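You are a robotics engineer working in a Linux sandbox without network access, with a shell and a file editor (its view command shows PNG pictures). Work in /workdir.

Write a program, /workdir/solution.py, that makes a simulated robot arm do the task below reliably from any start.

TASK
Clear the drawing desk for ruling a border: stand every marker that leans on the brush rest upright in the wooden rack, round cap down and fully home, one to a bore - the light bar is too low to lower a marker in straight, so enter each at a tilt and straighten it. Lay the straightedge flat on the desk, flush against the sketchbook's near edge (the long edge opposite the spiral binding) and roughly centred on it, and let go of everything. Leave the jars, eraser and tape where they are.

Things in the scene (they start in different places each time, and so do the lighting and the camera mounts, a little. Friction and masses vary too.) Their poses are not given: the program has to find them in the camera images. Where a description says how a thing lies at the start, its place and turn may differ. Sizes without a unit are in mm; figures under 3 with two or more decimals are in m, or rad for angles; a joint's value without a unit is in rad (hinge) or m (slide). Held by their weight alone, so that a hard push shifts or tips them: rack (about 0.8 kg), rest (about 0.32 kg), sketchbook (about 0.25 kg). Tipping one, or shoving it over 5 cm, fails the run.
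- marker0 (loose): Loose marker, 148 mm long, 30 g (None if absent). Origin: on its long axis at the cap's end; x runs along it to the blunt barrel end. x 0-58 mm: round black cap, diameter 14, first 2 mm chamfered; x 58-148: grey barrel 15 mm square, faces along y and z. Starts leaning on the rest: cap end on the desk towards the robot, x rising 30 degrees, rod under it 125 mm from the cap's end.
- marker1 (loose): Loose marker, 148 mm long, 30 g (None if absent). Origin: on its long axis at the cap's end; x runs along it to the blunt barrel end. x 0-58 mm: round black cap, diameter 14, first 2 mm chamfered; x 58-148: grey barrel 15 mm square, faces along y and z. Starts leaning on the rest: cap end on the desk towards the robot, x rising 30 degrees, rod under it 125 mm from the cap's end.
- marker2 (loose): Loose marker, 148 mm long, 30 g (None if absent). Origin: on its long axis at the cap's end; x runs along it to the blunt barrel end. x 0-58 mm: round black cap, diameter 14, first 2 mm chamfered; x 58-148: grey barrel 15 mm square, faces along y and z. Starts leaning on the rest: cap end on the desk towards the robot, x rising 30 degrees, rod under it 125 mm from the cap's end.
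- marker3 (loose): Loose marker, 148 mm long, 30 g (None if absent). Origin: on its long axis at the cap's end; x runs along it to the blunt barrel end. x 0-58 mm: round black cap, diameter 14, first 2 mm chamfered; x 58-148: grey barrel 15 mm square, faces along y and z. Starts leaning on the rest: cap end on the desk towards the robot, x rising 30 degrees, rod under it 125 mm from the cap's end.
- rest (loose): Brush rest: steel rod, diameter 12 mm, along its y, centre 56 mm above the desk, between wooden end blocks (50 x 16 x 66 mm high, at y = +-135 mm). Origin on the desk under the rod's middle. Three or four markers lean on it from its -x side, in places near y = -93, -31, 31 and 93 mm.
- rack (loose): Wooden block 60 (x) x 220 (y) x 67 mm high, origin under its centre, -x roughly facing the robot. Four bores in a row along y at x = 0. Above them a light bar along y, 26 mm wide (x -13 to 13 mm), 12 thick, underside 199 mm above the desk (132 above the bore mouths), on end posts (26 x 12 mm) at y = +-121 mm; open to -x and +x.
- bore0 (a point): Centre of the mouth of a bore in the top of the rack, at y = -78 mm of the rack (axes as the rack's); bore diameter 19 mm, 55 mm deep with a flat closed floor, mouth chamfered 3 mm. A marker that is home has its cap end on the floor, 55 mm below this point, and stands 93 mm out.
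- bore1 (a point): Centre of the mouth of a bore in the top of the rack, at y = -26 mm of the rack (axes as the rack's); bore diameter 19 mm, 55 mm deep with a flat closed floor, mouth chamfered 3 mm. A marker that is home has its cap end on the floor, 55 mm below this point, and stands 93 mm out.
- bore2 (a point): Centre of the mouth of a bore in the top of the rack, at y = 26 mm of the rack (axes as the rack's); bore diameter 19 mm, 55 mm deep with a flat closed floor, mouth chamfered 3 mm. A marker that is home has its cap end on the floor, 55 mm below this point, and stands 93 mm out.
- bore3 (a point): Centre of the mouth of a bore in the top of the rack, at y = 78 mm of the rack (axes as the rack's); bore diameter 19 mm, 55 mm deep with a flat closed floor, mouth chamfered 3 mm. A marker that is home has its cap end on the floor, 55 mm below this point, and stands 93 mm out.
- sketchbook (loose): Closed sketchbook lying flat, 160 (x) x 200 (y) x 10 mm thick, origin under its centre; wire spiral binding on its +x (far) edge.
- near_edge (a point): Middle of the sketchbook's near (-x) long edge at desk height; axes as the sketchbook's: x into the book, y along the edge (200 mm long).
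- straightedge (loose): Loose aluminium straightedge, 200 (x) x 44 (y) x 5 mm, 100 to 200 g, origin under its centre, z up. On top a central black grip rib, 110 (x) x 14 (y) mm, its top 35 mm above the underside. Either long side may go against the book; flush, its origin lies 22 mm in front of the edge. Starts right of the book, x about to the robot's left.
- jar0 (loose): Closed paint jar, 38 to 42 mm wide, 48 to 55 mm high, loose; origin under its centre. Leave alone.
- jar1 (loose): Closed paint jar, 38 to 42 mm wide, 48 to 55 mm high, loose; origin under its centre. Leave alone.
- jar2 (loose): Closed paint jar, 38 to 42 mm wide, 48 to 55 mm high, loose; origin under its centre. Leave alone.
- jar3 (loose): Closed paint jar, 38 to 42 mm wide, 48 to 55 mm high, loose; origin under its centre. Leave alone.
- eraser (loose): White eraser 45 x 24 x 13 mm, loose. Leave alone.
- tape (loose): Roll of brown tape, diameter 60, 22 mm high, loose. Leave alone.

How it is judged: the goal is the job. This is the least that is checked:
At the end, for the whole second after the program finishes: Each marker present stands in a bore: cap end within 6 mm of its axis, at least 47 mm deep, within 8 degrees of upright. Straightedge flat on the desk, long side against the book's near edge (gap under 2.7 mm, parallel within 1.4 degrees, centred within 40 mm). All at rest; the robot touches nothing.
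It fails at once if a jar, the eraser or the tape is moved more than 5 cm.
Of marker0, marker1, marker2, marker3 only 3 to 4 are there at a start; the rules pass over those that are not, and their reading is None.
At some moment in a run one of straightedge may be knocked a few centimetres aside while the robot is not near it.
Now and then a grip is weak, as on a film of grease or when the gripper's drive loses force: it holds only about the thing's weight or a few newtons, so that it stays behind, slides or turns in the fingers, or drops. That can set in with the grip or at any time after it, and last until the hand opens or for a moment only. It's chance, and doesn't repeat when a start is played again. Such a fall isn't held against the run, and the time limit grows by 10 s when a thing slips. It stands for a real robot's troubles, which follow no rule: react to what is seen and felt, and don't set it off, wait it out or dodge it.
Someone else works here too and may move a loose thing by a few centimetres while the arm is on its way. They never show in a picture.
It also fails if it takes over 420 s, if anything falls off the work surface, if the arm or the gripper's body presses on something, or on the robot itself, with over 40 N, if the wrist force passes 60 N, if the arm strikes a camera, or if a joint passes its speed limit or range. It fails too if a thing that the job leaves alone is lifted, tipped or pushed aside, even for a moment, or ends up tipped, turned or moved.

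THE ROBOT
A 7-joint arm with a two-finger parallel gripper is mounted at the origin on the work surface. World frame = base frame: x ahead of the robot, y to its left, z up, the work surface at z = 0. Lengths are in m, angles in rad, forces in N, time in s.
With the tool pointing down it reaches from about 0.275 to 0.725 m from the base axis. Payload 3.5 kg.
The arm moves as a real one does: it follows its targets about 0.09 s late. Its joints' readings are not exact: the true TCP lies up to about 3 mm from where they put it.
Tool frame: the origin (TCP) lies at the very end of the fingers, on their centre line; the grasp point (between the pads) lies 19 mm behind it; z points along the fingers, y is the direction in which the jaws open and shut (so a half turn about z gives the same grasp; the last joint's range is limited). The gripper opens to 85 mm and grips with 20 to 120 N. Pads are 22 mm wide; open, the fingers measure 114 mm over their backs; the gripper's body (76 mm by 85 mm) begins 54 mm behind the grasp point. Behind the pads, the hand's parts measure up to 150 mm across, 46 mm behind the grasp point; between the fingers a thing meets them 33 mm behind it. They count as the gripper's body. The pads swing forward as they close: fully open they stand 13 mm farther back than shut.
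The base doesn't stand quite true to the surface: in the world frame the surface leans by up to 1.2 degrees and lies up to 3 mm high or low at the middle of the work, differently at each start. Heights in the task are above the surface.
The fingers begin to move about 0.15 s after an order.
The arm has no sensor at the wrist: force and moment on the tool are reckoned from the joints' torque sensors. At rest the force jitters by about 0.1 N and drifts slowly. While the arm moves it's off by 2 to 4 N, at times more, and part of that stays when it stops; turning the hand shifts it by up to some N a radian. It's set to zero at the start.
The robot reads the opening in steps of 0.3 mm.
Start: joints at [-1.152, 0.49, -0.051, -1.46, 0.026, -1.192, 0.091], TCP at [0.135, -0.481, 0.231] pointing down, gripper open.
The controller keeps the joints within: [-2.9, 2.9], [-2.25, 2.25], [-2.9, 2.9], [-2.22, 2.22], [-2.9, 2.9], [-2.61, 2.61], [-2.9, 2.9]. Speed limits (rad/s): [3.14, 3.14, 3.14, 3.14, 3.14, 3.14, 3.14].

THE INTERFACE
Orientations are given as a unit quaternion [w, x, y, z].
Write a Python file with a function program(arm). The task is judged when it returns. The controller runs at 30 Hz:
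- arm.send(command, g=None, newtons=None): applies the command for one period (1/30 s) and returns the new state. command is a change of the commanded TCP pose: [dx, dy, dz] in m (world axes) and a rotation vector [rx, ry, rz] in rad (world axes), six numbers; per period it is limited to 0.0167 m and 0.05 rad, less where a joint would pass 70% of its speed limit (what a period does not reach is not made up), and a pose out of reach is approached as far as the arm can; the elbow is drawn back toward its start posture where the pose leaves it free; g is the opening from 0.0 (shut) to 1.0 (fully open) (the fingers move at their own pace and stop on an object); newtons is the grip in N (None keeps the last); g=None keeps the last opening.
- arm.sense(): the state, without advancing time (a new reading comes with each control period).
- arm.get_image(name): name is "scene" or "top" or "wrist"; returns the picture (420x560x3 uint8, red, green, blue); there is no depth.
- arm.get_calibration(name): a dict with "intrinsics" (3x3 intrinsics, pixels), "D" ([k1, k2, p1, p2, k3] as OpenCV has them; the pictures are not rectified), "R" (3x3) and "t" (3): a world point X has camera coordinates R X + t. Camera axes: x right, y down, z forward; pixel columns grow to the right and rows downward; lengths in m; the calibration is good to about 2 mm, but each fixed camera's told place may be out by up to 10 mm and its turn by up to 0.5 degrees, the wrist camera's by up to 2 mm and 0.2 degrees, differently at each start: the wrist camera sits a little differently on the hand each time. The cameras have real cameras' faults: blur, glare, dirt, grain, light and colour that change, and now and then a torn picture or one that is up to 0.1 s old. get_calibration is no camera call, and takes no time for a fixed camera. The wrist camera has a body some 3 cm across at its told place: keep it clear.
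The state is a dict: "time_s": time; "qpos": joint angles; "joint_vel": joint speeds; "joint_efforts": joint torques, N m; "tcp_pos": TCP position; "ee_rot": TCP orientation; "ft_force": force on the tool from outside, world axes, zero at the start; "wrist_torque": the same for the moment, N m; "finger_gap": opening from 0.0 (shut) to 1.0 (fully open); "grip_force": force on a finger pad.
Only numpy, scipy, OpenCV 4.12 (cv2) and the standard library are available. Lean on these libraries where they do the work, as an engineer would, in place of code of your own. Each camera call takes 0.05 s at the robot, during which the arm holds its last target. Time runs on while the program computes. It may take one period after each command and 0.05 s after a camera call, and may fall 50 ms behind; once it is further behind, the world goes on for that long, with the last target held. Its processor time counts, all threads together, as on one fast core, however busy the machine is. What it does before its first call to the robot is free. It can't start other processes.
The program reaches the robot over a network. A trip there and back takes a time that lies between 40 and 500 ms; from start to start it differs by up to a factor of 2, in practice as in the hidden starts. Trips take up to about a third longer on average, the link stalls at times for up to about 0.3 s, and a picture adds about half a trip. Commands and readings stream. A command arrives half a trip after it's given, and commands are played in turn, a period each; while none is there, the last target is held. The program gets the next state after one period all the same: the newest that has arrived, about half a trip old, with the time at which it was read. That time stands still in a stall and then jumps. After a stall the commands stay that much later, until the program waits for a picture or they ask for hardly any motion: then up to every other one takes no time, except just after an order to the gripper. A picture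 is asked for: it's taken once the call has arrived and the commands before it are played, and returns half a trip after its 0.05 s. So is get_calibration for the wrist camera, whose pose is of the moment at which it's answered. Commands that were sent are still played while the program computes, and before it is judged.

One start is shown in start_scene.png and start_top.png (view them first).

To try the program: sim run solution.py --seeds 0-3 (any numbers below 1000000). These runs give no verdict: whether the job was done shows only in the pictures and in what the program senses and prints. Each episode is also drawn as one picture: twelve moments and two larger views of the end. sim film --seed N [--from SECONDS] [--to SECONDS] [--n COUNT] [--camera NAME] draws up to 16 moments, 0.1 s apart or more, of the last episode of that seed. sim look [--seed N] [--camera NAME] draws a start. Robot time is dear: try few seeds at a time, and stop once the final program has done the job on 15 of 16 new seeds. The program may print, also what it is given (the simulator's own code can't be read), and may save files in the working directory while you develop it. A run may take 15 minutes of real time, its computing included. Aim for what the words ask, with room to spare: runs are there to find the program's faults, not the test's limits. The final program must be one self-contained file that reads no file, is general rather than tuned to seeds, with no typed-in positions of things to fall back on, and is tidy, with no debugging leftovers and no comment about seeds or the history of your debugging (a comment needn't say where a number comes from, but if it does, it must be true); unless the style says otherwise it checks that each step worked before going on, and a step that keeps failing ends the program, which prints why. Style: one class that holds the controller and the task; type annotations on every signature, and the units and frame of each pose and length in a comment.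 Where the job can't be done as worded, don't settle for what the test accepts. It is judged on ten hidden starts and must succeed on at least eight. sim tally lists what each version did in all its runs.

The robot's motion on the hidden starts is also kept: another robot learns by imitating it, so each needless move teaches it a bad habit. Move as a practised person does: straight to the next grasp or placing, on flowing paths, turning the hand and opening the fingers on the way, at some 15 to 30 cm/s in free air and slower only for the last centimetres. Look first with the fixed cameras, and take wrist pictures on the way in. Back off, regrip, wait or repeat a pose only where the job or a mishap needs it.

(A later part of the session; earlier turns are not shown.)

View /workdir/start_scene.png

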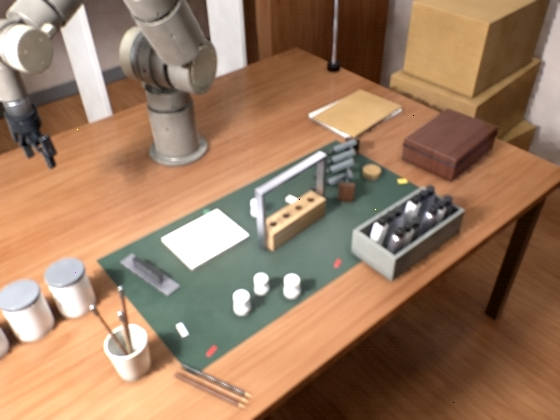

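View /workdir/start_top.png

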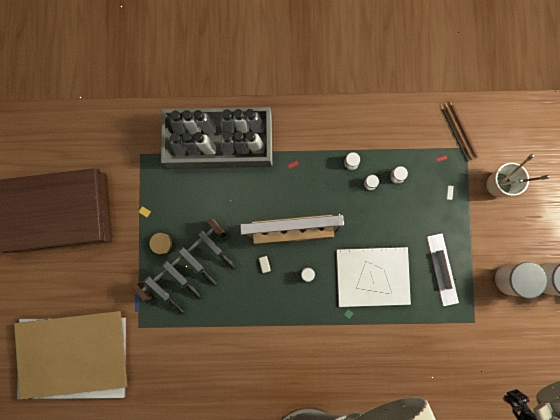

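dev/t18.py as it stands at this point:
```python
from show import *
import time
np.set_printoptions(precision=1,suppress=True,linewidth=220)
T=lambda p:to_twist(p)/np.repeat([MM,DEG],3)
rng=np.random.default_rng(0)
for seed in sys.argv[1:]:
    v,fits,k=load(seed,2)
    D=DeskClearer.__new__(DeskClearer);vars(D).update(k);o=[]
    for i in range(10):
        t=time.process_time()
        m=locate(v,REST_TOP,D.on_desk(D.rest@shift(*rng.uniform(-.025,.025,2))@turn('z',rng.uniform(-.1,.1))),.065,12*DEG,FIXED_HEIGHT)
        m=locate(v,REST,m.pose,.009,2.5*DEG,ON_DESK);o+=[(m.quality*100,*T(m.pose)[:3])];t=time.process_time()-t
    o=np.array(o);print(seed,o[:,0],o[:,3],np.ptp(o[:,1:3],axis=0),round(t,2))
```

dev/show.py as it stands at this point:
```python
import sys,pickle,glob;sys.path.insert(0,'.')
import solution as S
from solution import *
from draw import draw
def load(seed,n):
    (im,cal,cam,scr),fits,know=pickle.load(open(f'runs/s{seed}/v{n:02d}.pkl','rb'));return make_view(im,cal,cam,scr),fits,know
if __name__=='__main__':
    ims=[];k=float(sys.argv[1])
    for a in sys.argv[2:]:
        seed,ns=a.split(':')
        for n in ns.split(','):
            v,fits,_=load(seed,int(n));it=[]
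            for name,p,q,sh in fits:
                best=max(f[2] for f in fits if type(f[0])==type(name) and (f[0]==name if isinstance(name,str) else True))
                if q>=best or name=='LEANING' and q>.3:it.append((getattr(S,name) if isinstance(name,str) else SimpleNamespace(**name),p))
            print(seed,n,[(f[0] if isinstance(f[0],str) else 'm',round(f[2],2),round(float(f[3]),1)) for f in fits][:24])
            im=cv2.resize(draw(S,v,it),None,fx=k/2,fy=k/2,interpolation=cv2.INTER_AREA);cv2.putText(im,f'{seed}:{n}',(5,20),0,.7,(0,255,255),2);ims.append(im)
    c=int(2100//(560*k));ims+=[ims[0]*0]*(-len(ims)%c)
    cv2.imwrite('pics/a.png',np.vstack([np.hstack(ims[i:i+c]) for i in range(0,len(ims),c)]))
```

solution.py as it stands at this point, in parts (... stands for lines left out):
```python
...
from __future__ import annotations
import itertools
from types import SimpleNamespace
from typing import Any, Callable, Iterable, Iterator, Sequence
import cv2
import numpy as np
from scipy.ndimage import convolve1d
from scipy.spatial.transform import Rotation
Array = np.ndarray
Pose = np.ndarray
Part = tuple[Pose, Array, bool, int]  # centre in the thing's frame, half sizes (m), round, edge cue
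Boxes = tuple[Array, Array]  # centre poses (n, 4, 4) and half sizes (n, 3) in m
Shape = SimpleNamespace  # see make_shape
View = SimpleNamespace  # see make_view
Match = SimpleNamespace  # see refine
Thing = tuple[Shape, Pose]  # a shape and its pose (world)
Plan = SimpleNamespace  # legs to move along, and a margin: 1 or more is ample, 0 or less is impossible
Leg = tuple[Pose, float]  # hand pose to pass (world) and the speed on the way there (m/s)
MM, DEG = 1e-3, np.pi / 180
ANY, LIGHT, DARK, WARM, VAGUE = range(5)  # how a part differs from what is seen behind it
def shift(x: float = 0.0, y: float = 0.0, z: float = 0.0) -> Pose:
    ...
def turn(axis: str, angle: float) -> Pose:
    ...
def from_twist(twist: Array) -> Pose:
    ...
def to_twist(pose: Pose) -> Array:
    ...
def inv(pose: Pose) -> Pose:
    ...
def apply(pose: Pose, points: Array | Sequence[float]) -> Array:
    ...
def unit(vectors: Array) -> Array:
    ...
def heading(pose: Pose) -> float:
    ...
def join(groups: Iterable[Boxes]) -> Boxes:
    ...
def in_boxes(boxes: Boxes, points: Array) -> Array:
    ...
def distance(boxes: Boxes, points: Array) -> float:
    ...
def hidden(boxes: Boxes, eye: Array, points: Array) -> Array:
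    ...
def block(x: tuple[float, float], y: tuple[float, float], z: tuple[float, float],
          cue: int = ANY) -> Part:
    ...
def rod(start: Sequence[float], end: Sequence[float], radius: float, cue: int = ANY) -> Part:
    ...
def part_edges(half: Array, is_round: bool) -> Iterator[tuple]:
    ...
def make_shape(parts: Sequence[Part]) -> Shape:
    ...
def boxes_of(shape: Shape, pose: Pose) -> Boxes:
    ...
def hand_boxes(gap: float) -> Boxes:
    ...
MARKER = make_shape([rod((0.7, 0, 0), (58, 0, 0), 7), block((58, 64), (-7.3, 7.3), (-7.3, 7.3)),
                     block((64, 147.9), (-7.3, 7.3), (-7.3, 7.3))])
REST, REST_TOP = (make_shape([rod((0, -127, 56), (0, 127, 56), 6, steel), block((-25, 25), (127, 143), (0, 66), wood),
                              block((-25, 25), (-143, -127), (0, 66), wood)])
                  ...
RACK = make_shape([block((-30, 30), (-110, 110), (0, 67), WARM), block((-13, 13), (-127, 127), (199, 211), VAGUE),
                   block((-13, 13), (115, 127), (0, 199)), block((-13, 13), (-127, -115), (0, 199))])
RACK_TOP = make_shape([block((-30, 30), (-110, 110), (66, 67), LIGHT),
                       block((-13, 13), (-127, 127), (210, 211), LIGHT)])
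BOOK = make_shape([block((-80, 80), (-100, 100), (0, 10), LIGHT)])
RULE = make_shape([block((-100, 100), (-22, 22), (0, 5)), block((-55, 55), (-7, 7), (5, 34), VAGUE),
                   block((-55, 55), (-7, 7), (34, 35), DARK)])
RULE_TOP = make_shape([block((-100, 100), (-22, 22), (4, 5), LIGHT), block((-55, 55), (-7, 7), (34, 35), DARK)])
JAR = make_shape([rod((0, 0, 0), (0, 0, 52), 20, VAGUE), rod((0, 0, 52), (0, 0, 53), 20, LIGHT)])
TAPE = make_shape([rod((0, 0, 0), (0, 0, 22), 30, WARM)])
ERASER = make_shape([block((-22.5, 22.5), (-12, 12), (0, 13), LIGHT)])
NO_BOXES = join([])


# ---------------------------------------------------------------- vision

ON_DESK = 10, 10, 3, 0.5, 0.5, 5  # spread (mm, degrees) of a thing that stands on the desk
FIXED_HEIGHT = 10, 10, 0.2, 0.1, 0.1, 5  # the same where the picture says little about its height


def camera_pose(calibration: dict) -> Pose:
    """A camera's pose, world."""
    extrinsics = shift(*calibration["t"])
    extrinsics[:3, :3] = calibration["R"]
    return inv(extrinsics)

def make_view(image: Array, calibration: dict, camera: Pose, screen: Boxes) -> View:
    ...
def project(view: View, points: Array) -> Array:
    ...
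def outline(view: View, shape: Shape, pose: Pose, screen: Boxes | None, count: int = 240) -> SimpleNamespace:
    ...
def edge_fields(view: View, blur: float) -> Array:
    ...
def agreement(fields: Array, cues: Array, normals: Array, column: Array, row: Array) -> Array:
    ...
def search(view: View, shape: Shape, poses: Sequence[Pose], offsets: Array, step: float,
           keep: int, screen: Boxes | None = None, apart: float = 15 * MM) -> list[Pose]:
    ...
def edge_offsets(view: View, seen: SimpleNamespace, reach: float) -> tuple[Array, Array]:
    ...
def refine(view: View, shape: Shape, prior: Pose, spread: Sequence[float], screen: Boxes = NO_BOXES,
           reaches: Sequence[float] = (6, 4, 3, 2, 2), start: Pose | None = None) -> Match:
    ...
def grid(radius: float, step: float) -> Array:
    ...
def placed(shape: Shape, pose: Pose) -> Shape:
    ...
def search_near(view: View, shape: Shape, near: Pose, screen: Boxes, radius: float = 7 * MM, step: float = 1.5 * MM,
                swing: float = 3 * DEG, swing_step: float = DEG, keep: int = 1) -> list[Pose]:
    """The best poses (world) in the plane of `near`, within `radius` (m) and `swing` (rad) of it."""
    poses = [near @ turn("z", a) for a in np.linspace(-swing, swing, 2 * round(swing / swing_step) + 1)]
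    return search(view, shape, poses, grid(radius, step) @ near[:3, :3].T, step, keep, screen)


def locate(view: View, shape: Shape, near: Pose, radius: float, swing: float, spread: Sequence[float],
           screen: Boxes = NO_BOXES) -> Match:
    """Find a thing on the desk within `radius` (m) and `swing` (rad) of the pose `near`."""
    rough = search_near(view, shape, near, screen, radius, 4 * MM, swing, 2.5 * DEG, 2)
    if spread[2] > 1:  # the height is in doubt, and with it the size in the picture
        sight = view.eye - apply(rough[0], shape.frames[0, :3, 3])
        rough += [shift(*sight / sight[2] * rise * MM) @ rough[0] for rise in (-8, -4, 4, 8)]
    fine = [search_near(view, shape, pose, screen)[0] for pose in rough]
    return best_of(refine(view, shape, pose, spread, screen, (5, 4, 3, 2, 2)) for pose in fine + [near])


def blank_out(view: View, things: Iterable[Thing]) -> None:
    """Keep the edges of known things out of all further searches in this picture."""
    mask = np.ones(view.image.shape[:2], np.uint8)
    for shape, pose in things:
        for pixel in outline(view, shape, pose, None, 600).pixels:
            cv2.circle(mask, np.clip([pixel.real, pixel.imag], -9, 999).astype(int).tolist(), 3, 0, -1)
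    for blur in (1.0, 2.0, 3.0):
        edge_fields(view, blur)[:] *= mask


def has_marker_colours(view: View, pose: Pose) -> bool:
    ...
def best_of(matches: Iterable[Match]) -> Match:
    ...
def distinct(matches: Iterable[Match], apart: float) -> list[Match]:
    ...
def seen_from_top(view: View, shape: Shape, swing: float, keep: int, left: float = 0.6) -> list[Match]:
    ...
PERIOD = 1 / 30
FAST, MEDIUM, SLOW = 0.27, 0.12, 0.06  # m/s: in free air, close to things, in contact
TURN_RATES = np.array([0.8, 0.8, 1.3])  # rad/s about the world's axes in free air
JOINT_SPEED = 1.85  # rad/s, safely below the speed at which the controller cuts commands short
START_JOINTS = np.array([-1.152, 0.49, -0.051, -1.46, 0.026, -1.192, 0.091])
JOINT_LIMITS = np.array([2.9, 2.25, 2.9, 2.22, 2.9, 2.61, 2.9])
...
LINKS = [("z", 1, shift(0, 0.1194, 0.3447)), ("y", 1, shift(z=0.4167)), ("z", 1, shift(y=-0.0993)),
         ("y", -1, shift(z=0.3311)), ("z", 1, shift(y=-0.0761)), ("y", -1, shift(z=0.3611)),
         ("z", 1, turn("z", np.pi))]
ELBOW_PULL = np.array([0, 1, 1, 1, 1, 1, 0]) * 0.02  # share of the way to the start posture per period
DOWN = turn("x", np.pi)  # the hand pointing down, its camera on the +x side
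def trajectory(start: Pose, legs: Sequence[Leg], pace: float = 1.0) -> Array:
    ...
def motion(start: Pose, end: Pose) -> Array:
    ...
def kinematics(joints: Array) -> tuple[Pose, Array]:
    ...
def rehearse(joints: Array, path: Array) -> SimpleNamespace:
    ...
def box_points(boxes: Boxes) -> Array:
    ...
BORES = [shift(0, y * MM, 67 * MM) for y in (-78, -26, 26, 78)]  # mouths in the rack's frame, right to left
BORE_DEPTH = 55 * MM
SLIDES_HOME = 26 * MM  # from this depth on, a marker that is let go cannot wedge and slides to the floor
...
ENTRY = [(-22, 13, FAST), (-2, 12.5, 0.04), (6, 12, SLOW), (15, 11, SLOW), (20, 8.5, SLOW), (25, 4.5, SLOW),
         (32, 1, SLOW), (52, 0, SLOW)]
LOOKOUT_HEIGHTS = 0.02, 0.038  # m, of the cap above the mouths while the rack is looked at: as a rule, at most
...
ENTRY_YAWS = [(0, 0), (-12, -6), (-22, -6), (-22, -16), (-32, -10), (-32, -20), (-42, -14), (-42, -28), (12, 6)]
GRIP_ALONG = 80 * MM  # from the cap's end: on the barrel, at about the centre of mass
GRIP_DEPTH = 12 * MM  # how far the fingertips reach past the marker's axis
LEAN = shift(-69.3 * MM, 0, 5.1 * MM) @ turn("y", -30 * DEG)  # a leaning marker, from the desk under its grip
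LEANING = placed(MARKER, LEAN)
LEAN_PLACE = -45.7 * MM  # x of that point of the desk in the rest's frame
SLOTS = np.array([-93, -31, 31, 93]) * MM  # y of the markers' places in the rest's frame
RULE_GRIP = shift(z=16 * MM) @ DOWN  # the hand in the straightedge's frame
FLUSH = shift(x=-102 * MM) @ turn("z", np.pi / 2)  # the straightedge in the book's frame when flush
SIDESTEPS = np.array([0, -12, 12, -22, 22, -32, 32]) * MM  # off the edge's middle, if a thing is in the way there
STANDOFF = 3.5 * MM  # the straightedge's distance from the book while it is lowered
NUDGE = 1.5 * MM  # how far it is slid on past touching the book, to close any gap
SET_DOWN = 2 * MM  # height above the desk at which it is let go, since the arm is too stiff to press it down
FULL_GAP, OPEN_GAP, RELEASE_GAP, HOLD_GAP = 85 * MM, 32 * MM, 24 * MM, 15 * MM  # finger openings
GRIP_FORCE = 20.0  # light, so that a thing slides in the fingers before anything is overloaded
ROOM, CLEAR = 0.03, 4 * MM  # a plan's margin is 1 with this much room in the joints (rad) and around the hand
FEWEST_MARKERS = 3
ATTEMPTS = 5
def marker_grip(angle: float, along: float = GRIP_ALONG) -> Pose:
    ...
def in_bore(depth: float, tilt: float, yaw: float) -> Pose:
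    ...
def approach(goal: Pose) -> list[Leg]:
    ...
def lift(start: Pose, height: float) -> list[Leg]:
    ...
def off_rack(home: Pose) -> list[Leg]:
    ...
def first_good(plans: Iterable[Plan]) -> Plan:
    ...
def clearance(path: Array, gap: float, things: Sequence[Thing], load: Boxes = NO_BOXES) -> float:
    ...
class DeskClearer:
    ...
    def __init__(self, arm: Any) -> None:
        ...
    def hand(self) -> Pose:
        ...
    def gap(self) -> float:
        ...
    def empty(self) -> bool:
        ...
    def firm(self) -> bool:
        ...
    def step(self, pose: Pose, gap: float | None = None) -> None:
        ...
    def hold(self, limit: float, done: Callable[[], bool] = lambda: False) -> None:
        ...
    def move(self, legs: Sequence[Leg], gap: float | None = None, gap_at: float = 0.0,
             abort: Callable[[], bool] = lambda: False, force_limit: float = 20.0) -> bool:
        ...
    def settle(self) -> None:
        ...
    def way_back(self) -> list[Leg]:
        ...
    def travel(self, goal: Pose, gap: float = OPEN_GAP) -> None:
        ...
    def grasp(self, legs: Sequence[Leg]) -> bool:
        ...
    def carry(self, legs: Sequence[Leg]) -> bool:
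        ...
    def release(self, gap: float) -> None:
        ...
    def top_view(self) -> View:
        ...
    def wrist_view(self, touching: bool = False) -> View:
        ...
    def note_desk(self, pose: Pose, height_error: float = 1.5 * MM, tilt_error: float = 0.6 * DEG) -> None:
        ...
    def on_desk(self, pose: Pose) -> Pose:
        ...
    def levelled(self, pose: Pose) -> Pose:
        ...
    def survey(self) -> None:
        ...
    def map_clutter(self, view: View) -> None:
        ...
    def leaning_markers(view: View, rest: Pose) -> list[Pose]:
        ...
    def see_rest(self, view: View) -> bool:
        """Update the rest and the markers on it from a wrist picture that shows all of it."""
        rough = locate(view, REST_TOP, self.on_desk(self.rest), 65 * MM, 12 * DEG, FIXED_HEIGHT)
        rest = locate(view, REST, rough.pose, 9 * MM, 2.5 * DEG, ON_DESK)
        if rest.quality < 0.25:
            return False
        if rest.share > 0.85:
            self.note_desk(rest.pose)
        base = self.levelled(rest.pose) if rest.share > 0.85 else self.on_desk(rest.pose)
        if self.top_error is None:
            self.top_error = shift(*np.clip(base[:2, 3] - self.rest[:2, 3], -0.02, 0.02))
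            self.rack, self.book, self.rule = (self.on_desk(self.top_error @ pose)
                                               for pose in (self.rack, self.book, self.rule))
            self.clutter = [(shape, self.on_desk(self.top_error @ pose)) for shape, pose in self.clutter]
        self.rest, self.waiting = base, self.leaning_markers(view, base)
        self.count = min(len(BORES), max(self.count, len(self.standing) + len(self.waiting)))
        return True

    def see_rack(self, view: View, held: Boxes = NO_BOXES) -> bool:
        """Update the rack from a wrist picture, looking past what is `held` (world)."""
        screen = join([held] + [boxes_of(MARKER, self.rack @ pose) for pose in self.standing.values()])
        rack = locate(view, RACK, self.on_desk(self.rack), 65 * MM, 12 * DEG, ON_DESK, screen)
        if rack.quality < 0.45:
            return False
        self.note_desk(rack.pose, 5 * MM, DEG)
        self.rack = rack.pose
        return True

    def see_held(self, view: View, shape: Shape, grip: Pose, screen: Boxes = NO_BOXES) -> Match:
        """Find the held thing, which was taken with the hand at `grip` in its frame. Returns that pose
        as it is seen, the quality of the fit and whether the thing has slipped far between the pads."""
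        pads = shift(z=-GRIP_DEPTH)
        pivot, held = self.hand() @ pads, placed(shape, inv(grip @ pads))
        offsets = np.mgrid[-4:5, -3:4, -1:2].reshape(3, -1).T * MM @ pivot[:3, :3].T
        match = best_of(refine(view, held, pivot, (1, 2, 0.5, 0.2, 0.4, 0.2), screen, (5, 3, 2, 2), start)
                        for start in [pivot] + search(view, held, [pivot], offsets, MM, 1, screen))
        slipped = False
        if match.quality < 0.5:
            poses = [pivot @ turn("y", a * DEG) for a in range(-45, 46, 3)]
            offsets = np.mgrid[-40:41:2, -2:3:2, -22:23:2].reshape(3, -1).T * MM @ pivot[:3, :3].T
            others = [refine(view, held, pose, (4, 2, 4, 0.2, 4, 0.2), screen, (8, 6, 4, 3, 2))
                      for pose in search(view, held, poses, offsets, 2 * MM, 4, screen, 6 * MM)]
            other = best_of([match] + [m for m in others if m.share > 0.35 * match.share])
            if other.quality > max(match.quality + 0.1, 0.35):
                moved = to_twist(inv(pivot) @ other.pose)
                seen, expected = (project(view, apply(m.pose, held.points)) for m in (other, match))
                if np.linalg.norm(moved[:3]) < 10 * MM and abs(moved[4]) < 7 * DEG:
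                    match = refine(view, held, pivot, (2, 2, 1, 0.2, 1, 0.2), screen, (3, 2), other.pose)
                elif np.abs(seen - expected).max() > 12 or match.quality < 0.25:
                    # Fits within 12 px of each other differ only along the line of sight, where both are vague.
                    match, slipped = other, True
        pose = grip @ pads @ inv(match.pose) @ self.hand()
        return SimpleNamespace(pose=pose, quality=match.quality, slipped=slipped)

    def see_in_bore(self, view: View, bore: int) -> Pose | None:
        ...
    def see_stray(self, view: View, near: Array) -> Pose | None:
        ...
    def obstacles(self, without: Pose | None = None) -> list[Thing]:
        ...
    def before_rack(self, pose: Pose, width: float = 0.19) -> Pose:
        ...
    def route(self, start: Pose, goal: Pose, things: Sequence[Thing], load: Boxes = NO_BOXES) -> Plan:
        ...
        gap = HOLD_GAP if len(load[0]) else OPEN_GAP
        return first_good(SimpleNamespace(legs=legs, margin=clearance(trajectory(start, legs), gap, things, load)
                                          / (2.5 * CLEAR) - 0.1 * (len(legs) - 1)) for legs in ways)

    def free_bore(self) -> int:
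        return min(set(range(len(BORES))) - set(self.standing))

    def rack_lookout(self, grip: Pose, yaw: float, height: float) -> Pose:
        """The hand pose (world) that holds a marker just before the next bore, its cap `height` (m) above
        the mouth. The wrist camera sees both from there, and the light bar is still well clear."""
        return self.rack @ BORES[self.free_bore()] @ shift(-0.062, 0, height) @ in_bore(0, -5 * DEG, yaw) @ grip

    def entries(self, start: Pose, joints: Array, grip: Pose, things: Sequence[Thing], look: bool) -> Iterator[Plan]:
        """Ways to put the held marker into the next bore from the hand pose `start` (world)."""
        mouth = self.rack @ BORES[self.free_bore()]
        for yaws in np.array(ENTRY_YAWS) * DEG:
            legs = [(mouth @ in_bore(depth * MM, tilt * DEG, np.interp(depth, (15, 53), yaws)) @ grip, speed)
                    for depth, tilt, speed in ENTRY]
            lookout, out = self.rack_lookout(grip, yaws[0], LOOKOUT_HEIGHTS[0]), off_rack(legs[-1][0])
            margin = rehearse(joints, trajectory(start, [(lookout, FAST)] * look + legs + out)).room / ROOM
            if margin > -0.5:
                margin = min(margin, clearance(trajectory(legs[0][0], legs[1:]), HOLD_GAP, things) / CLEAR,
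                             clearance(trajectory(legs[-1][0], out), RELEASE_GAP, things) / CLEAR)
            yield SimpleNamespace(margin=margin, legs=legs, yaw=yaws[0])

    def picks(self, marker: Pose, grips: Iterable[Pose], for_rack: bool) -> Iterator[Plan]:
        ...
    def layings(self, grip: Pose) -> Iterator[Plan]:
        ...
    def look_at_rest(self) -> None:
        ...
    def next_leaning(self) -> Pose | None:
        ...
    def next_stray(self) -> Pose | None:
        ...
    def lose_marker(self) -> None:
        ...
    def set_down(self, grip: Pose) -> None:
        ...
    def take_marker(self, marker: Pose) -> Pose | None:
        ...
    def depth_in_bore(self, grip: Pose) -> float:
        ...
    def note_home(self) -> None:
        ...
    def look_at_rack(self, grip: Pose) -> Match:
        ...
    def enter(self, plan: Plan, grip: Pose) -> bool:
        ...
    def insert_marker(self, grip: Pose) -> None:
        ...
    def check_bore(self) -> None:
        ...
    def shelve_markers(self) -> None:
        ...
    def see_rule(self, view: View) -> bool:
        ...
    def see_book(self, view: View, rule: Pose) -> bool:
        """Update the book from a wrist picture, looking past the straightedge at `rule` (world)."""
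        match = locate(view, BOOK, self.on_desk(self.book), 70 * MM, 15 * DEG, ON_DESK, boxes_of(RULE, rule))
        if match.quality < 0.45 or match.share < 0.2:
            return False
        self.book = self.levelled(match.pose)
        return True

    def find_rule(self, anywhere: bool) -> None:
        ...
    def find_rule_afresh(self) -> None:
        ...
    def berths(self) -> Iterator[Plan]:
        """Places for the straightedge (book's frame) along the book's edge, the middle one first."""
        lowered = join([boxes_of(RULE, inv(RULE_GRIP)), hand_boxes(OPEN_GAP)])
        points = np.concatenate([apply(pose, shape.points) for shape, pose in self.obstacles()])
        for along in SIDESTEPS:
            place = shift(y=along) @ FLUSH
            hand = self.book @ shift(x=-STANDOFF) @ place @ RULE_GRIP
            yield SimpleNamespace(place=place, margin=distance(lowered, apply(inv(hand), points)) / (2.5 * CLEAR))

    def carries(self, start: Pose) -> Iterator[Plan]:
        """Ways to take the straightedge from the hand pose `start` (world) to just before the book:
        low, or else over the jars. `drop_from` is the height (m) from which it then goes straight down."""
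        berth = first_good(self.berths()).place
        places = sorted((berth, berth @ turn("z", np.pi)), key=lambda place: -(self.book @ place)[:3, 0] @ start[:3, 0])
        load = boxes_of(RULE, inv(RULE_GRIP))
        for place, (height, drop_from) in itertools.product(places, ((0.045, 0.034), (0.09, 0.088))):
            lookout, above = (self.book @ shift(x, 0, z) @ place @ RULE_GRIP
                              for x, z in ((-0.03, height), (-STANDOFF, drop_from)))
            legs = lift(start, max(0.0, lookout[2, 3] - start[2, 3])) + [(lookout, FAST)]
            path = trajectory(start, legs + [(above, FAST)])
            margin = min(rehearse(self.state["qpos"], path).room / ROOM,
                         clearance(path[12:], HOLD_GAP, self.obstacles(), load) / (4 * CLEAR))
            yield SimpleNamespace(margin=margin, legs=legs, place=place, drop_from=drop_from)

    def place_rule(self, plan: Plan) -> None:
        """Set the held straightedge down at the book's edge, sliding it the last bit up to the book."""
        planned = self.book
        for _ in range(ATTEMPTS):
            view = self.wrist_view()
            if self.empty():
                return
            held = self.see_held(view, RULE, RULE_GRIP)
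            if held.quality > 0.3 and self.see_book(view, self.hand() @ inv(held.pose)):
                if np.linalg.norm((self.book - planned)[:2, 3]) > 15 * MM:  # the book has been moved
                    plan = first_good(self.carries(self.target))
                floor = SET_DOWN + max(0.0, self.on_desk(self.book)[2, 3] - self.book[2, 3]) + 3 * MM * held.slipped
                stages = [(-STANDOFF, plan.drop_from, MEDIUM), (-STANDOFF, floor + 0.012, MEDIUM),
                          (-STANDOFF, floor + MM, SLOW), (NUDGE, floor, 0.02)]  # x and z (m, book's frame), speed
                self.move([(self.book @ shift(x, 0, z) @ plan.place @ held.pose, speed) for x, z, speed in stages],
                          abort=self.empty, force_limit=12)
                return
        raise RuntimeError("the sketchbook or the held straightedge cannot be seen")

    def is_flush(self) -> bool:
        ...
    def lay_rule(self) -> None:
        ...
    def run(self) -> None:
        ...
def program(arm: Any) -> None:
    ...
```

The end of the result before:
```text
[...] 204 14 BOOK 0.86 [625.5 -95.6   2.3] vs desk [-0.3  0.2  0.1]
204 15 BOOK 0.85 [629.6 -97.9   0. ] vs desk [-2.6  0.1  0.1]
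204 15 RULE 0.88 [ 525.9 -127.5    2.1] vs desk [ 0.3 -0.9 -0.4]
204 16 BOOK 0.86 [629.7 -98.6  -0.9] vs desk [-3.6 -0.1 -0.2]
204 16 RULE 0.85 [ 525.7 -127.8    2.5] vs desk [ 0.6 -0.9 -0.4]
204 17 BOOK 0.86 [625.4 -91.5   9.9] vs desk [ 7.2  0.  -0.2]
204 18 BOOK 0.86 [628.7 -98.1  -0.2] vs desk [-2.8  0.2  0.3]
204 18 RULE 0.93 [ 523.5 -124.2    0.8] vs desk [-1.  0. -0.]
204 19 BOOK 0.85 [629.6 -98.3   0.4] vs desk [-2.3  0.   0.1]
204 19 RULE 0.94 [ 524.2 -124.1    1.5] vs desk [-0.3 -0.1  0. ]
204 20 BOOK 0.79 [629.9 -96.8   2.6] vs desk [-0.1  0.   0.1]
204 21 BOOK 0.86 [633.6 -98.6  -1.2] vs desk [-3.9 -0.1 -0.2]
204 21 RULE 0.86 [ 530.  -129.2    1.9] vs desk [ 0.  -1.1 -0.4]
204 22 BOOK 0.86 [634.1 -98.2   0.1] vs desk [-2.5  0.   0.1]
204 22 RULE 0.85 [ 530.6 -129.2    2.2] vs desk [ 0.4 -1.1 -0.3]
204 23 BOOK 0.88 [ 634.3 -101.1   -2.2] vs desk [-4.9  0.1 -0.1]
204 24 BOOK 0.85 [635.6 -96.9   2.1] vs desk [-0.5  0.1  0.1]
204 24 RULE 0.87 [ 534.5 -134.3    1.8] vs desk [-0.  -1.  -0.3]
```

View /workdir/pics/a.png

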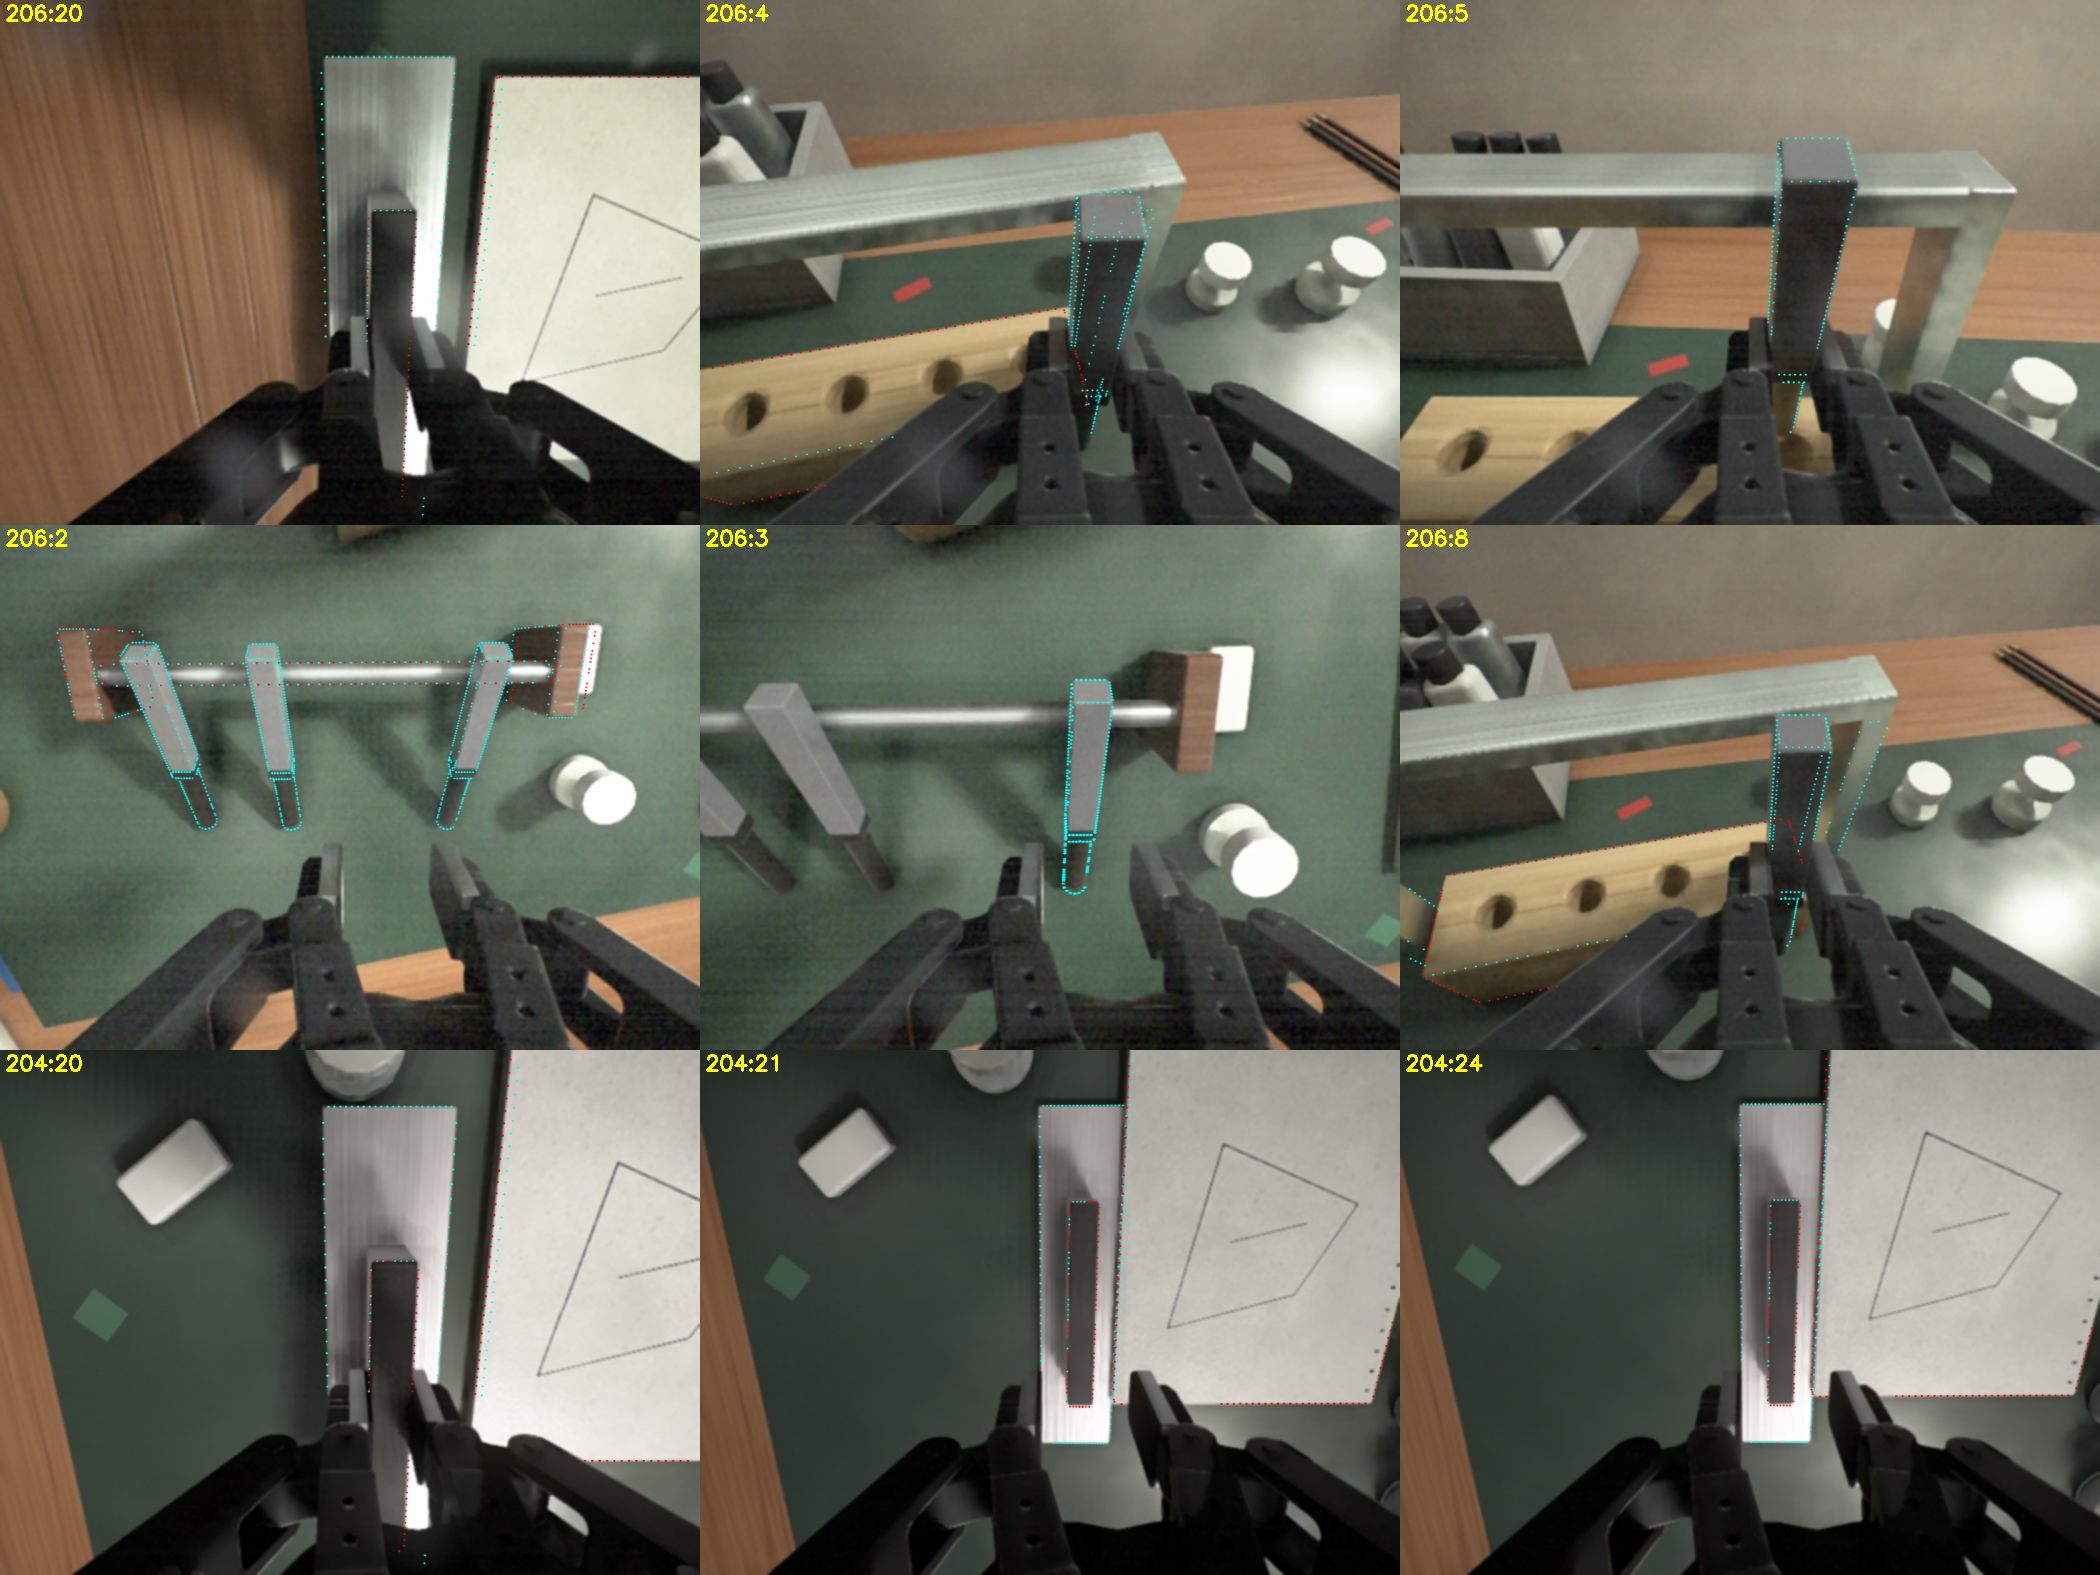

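```bash
cd /workdir && export OMP_NUM_THREADS=1 OPENBLAS_NUM_THREADS=1; cp solution.py dev/v4.py; cat > dev/e41.py <<'E'
exec(open('dev/ed.py').read())
between("def locate(","def blank_out",'''def locate(view: View, shape: Shape, near: Pose, radius: float, swing: float, spread: Sequence[float],
           screen: Boxes = NO_BOXES, rises: Sequence[float] = ()) -> Match:
    """Find a thing on the desk within `radius` (m) and `swing` (rad) of the pose `near`. It is also
    tried higher by each of `rises` (m), which changes its size in the picture, but must then fit clearly better."""
    rough = search_near(view, shape, near, screen, radius, 4 * MM, swing, 2.5 * DEG, 2)
    sight = view.eye - apply(rough[0], shape.frames[0, :3, 3])
    rough += [shift(*sight / sight[2] * rise) @ rough[0] for rise in rises]
    fine = [search_near(view, shape, pose, screen)[0] for pose in rough]
    return max((refine(view, shape, pose, spread, screen, (5, 4, 3, 2, 2)) for pose in fine + [near]),
               key=lambda match: match.quality - 0.005 * abs(match.pose[2, 3] - near[2, 3]) / MM)


''')
rep("# the same where the picture says little about its height\n","# the same where the picture says little about its height\nRISES = np.array([-8, -4, 4, 8]) * MM  # heights to try for a thing while the desk's own is in doubt\n")
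rep("9 * MM, 2.5 * DEG, ON_DESK)","9 * MM, 2.5 * DEG, ON_DESK, rises=RISES)")
rep("locate(view, RACK, self.on_desk(self.rack), 65 * MM, 12 * DEG, ON_DESK, screen)","locate(view, RACK, self.levelled(self.rack), 65 * MM, 12 * DEG, ON_DESK, screen, RISES)")
rep("70 * MM, 15 * DEG, ON_DESK, boxes_of(RULE, rule))","70 * MM, 15 * DEG, (10, 10, 1, 0.2, 0.2, 5),\n                       boxes_of(RULE, rule))")
between("    def rack_lookout(","    def entries",'''    def rack_lookout(self, grip: Pose, yaw: float, height: float) -> Pose:
        """The hand pose (world) that holds a marker just before the next bore, its cap `height` (m) above
        the mouth. The wrist camera sees both from there, and the light bar is still well clear. The first
        lookout is nearer the middle, since it takes both of the rack's ends to tell its height."""
        aside = 0.0 if self.standing else 0.04
        return self.rack @ BORES[self.free_bore()] @ shift(-0.062, aside, height) @ in_bore(0, -5 * DEG, yaw) @ grip

''')
rep("                seen, expected = (project(view, apply(m.pose, held.points)) for m in (other, match))\n","                points = outline(view, held, match.pose, screen).points\n                seen, expected = (project(view, apply(m.pose, points)) for m in (other, match))\n")
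rep("STANDOFF = 3.5 * MM  # the straightedge's distance from the book while it is lowered","STANDOFFS = 3 * MM, 7 * MM  # the straightedge's distance from the book while it is lowered: at least, given room")
rep("NUDGE = 1.5 * MM","NUDGE = 2 * MM")
between("            hand = self.book @ shift(x=-STANDOFF)","    def carries",'''            hand = self.book @ shift(x=-STANDOFFS[0]) @ place @ RULE_GRIP
            room = distance(lowered, apply(inv(hand), points))
            yield SimpleNamespace(margin=room / (2.5 * CLEAR), place=place, standoff=np.clip(room / 2, *STANDOFFS))

''')
between("        berth = first_good(self.berths()).place","        load = boxes_of(RULE, inv(RULE_GRIP))\n        for place, (h",'''        berth = first_good(self.berths())
        places = sorted((berth.place, berth.place @ turn("z", np.pi)),
                        key=lambda place: -(self.book @ place)[:3, 0] @ start[:3, 0])
''')
rep("(-STANDOFF, drop_from)))","(-berth.standoff, drop_from)))")
rep("place=place, drop_from=drop_from)","place=place, standoff=berth.standoff, drop_from=drop_from)")
between("                stages = [(-STANDOFF","                self.move([(self.book @ shift(x, 0, z) @ plan.place",'''                stages = [(-plan.standoff, plan.drop_from, MEDIUM), (-plan.standoff, floor + 0.012, MEDIUM),
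                          (-plan.standoff, floor + MM, SLOW), (NUDGE, floor, 0.025)]  # x and z (m, book's frame), m/s
''')
save()
E
python3 dev/e41.py; awk 'length>120{print NR": "length}' solution.py; python3 dev/t18.py 0 6 11 206 204 2>&1 | tail -1; cat > dev/t23.py <<'E'
from show import *
np.set_printoptions(precision=1,suppress=True,linewidth=220)
T=lambda p:to_twist(p)/np.repeat([MM,DEG],3)
for d in sorted(glob.glob('runs/s*')):
  seed=d[6:];fs=sorted(glob.glob(d+'/v*'));o=[]
  if seed in('1','9','10','11','14'):continue
  v,fits,k=load(seed,2);D=DeskClearer.__new__(DeskClearer);vars(D).update(k);D.clutter=[];D.see_rest(v);o+=['rest',round(D.rest[2,3]*1e3,1),round(max((x for x in fits if x[0]=='REST'),key=lambda x:x[2])[1][2,3]*1e3,1)]
  for f in fs[2:]:
    n=int(f[-6:-4]);v,fits,k=load(seed,n)
    D=DeskClearer.__new__(DeskClearer);vars(D).update(k)
    if any(x[0]=='BOOK' for x in fits):
        r=[x for x in fits if x[0]=='RULE']
        if r:
            a=D.see_rule(v);b=D.see_book(v,D.rule);f=D.is_flush();s=inv(D.book)@D.rule;o+=['|',n,a and b and bool(f),np.r_[-.102-apply(s,[(-.1,0,0),(.1,0,0)])[:,0],s[1:3,3]]*1e3]
        else:
            b=D.see_book(v,D.hand()@inv(RULE_GRIP));o+=['|',n,b,'dz',round((D.book-D.on_desk(D.book))[2,3]*1e3,1)]
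  print(seed,*o)
E
python3 dev/t23.py
```

```text
204 [60.5 61.2 61.1 60.4 60.4 60.1 60.1 60.5 60.9 60.3] [2.1 3.5 2.1 2.1 2.1 2.2 2.2 2.1 2.1 2.2] [0.3 0.9] 0.07
0 rest 6.5 -1.9
100 rest 1.3 1.3 | 19 True dz -0.8 | 20 True [-1.2 -0.5  1.2  0.6]
101 rest -3.1 -3.1 | 17 True dz 0.1 | 18 True [-0.8 -0.8  0.6 -1.2]
102 rest -1.5 -1.5 | 14 True dz -1.1 | 15 True [-0.9 -1.3  1.1 -2.9]
12 rest -1.7 -1.7 | 17 True dz -0.5 | 18 True [ -0.4  -0.5 -31.1  -0.9]
13 rest 3.2 3.1 | 17 True dz -0.6 | 18 True [-0.3 -0.2  0.6  1.6]
15 rest 1.5 1.6 | 21 False [ 55.2   6.1 -35.   -2.6] | 22 False [ 54.9   6.2 -35.2  -2.6] | 23 False [ 57.9   9.4 -33.5  -2.6] | 24 False [ 58.    9.5 -33.6  -2.2] | 25 True dz -0.6 | 26 True [-0.8 -0.6 -0.5  0.3]
16 rest -0.0 3.2 | 21 False [29.3 28.8  2.4 40. ] | 22 False [71.1 68.9 60.6  6.8] | 23 False [70.5 67.6 72.4  7.9] | 24 False [72.9 70.4 44.8 12. ] | 29 True dz 0.3 | 30 True [-0.2 -0.3 -0.  -0.3]
17 rest 6.3 6.3 | 23 True dz -0.7 | 24 True [-1.  -0.6  0.3  0.4]
2 rest 1.2 1.2 | 17 True dz 0.3 | 18 True [ 0.4 -0.2  1.4  0.7]
204 rest 2.1 2.1 | 14 True dz -0.5 | 15 True [  1.7   1.5 -29.5   2. ] | 16 True [ -0.1  -0.5 -30.3   0.8] | 17 True dz -0.0 | 18 False [  2.8   3.7 -25.7   1.1] | 19 False [  3.    3.8 -25.5   1.3] | 20 True dz 0.0 | 21 True [ -0.4  -0.5 -31.5   0.8] | 22 True [  1.8   1.3 -30.3   2. ] | 23 True dz 0.0 | 24 True [ -0.3  -0.6 -36.1   0.4]
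206 rest -3.3 -3.4 | 20 True dz -0.1 | 21 True [-1.  -0.7  0.9 -1. ]
207 rest 4.4 4.4 | 17 True dz -0.4 | 18 True [-0.1 -0.  -0.5  1.7]
3 rest -0.8 -0.8 | 20 True dz -0.0 | 21 True [ -0.1  -0.3 -32.   -0.2]
4 rest 1.6 1.6 | 14 True dz 0.0 | 15 True [-0.8 -1.2  0.6  0. ]
5 rest -0.4 -0.4 | 19 True dz -1.4 | 20 True [-0.3 -0.3  0.5  0. ]
6 rest 4.9 1.3 | 17 True dz 1.1 | 18 True [-0.1 -0.3 -0.7  0.8]
7 rest 6.1 6.1 | 14 True dz 0.2 | 15 True [ 0.2 -0.4  0.7 -0.2]
8 rest 1.3 1.3 | 17 True dz -0.4 | 18 True [-2.2 -3.2  1.1 -1.4] | 19 True [-0.4 -0.7  0.7  0.5] | 20 True dz -0.4 | 21 True [ 0.2 -0.8 -0.2  0.5]
```

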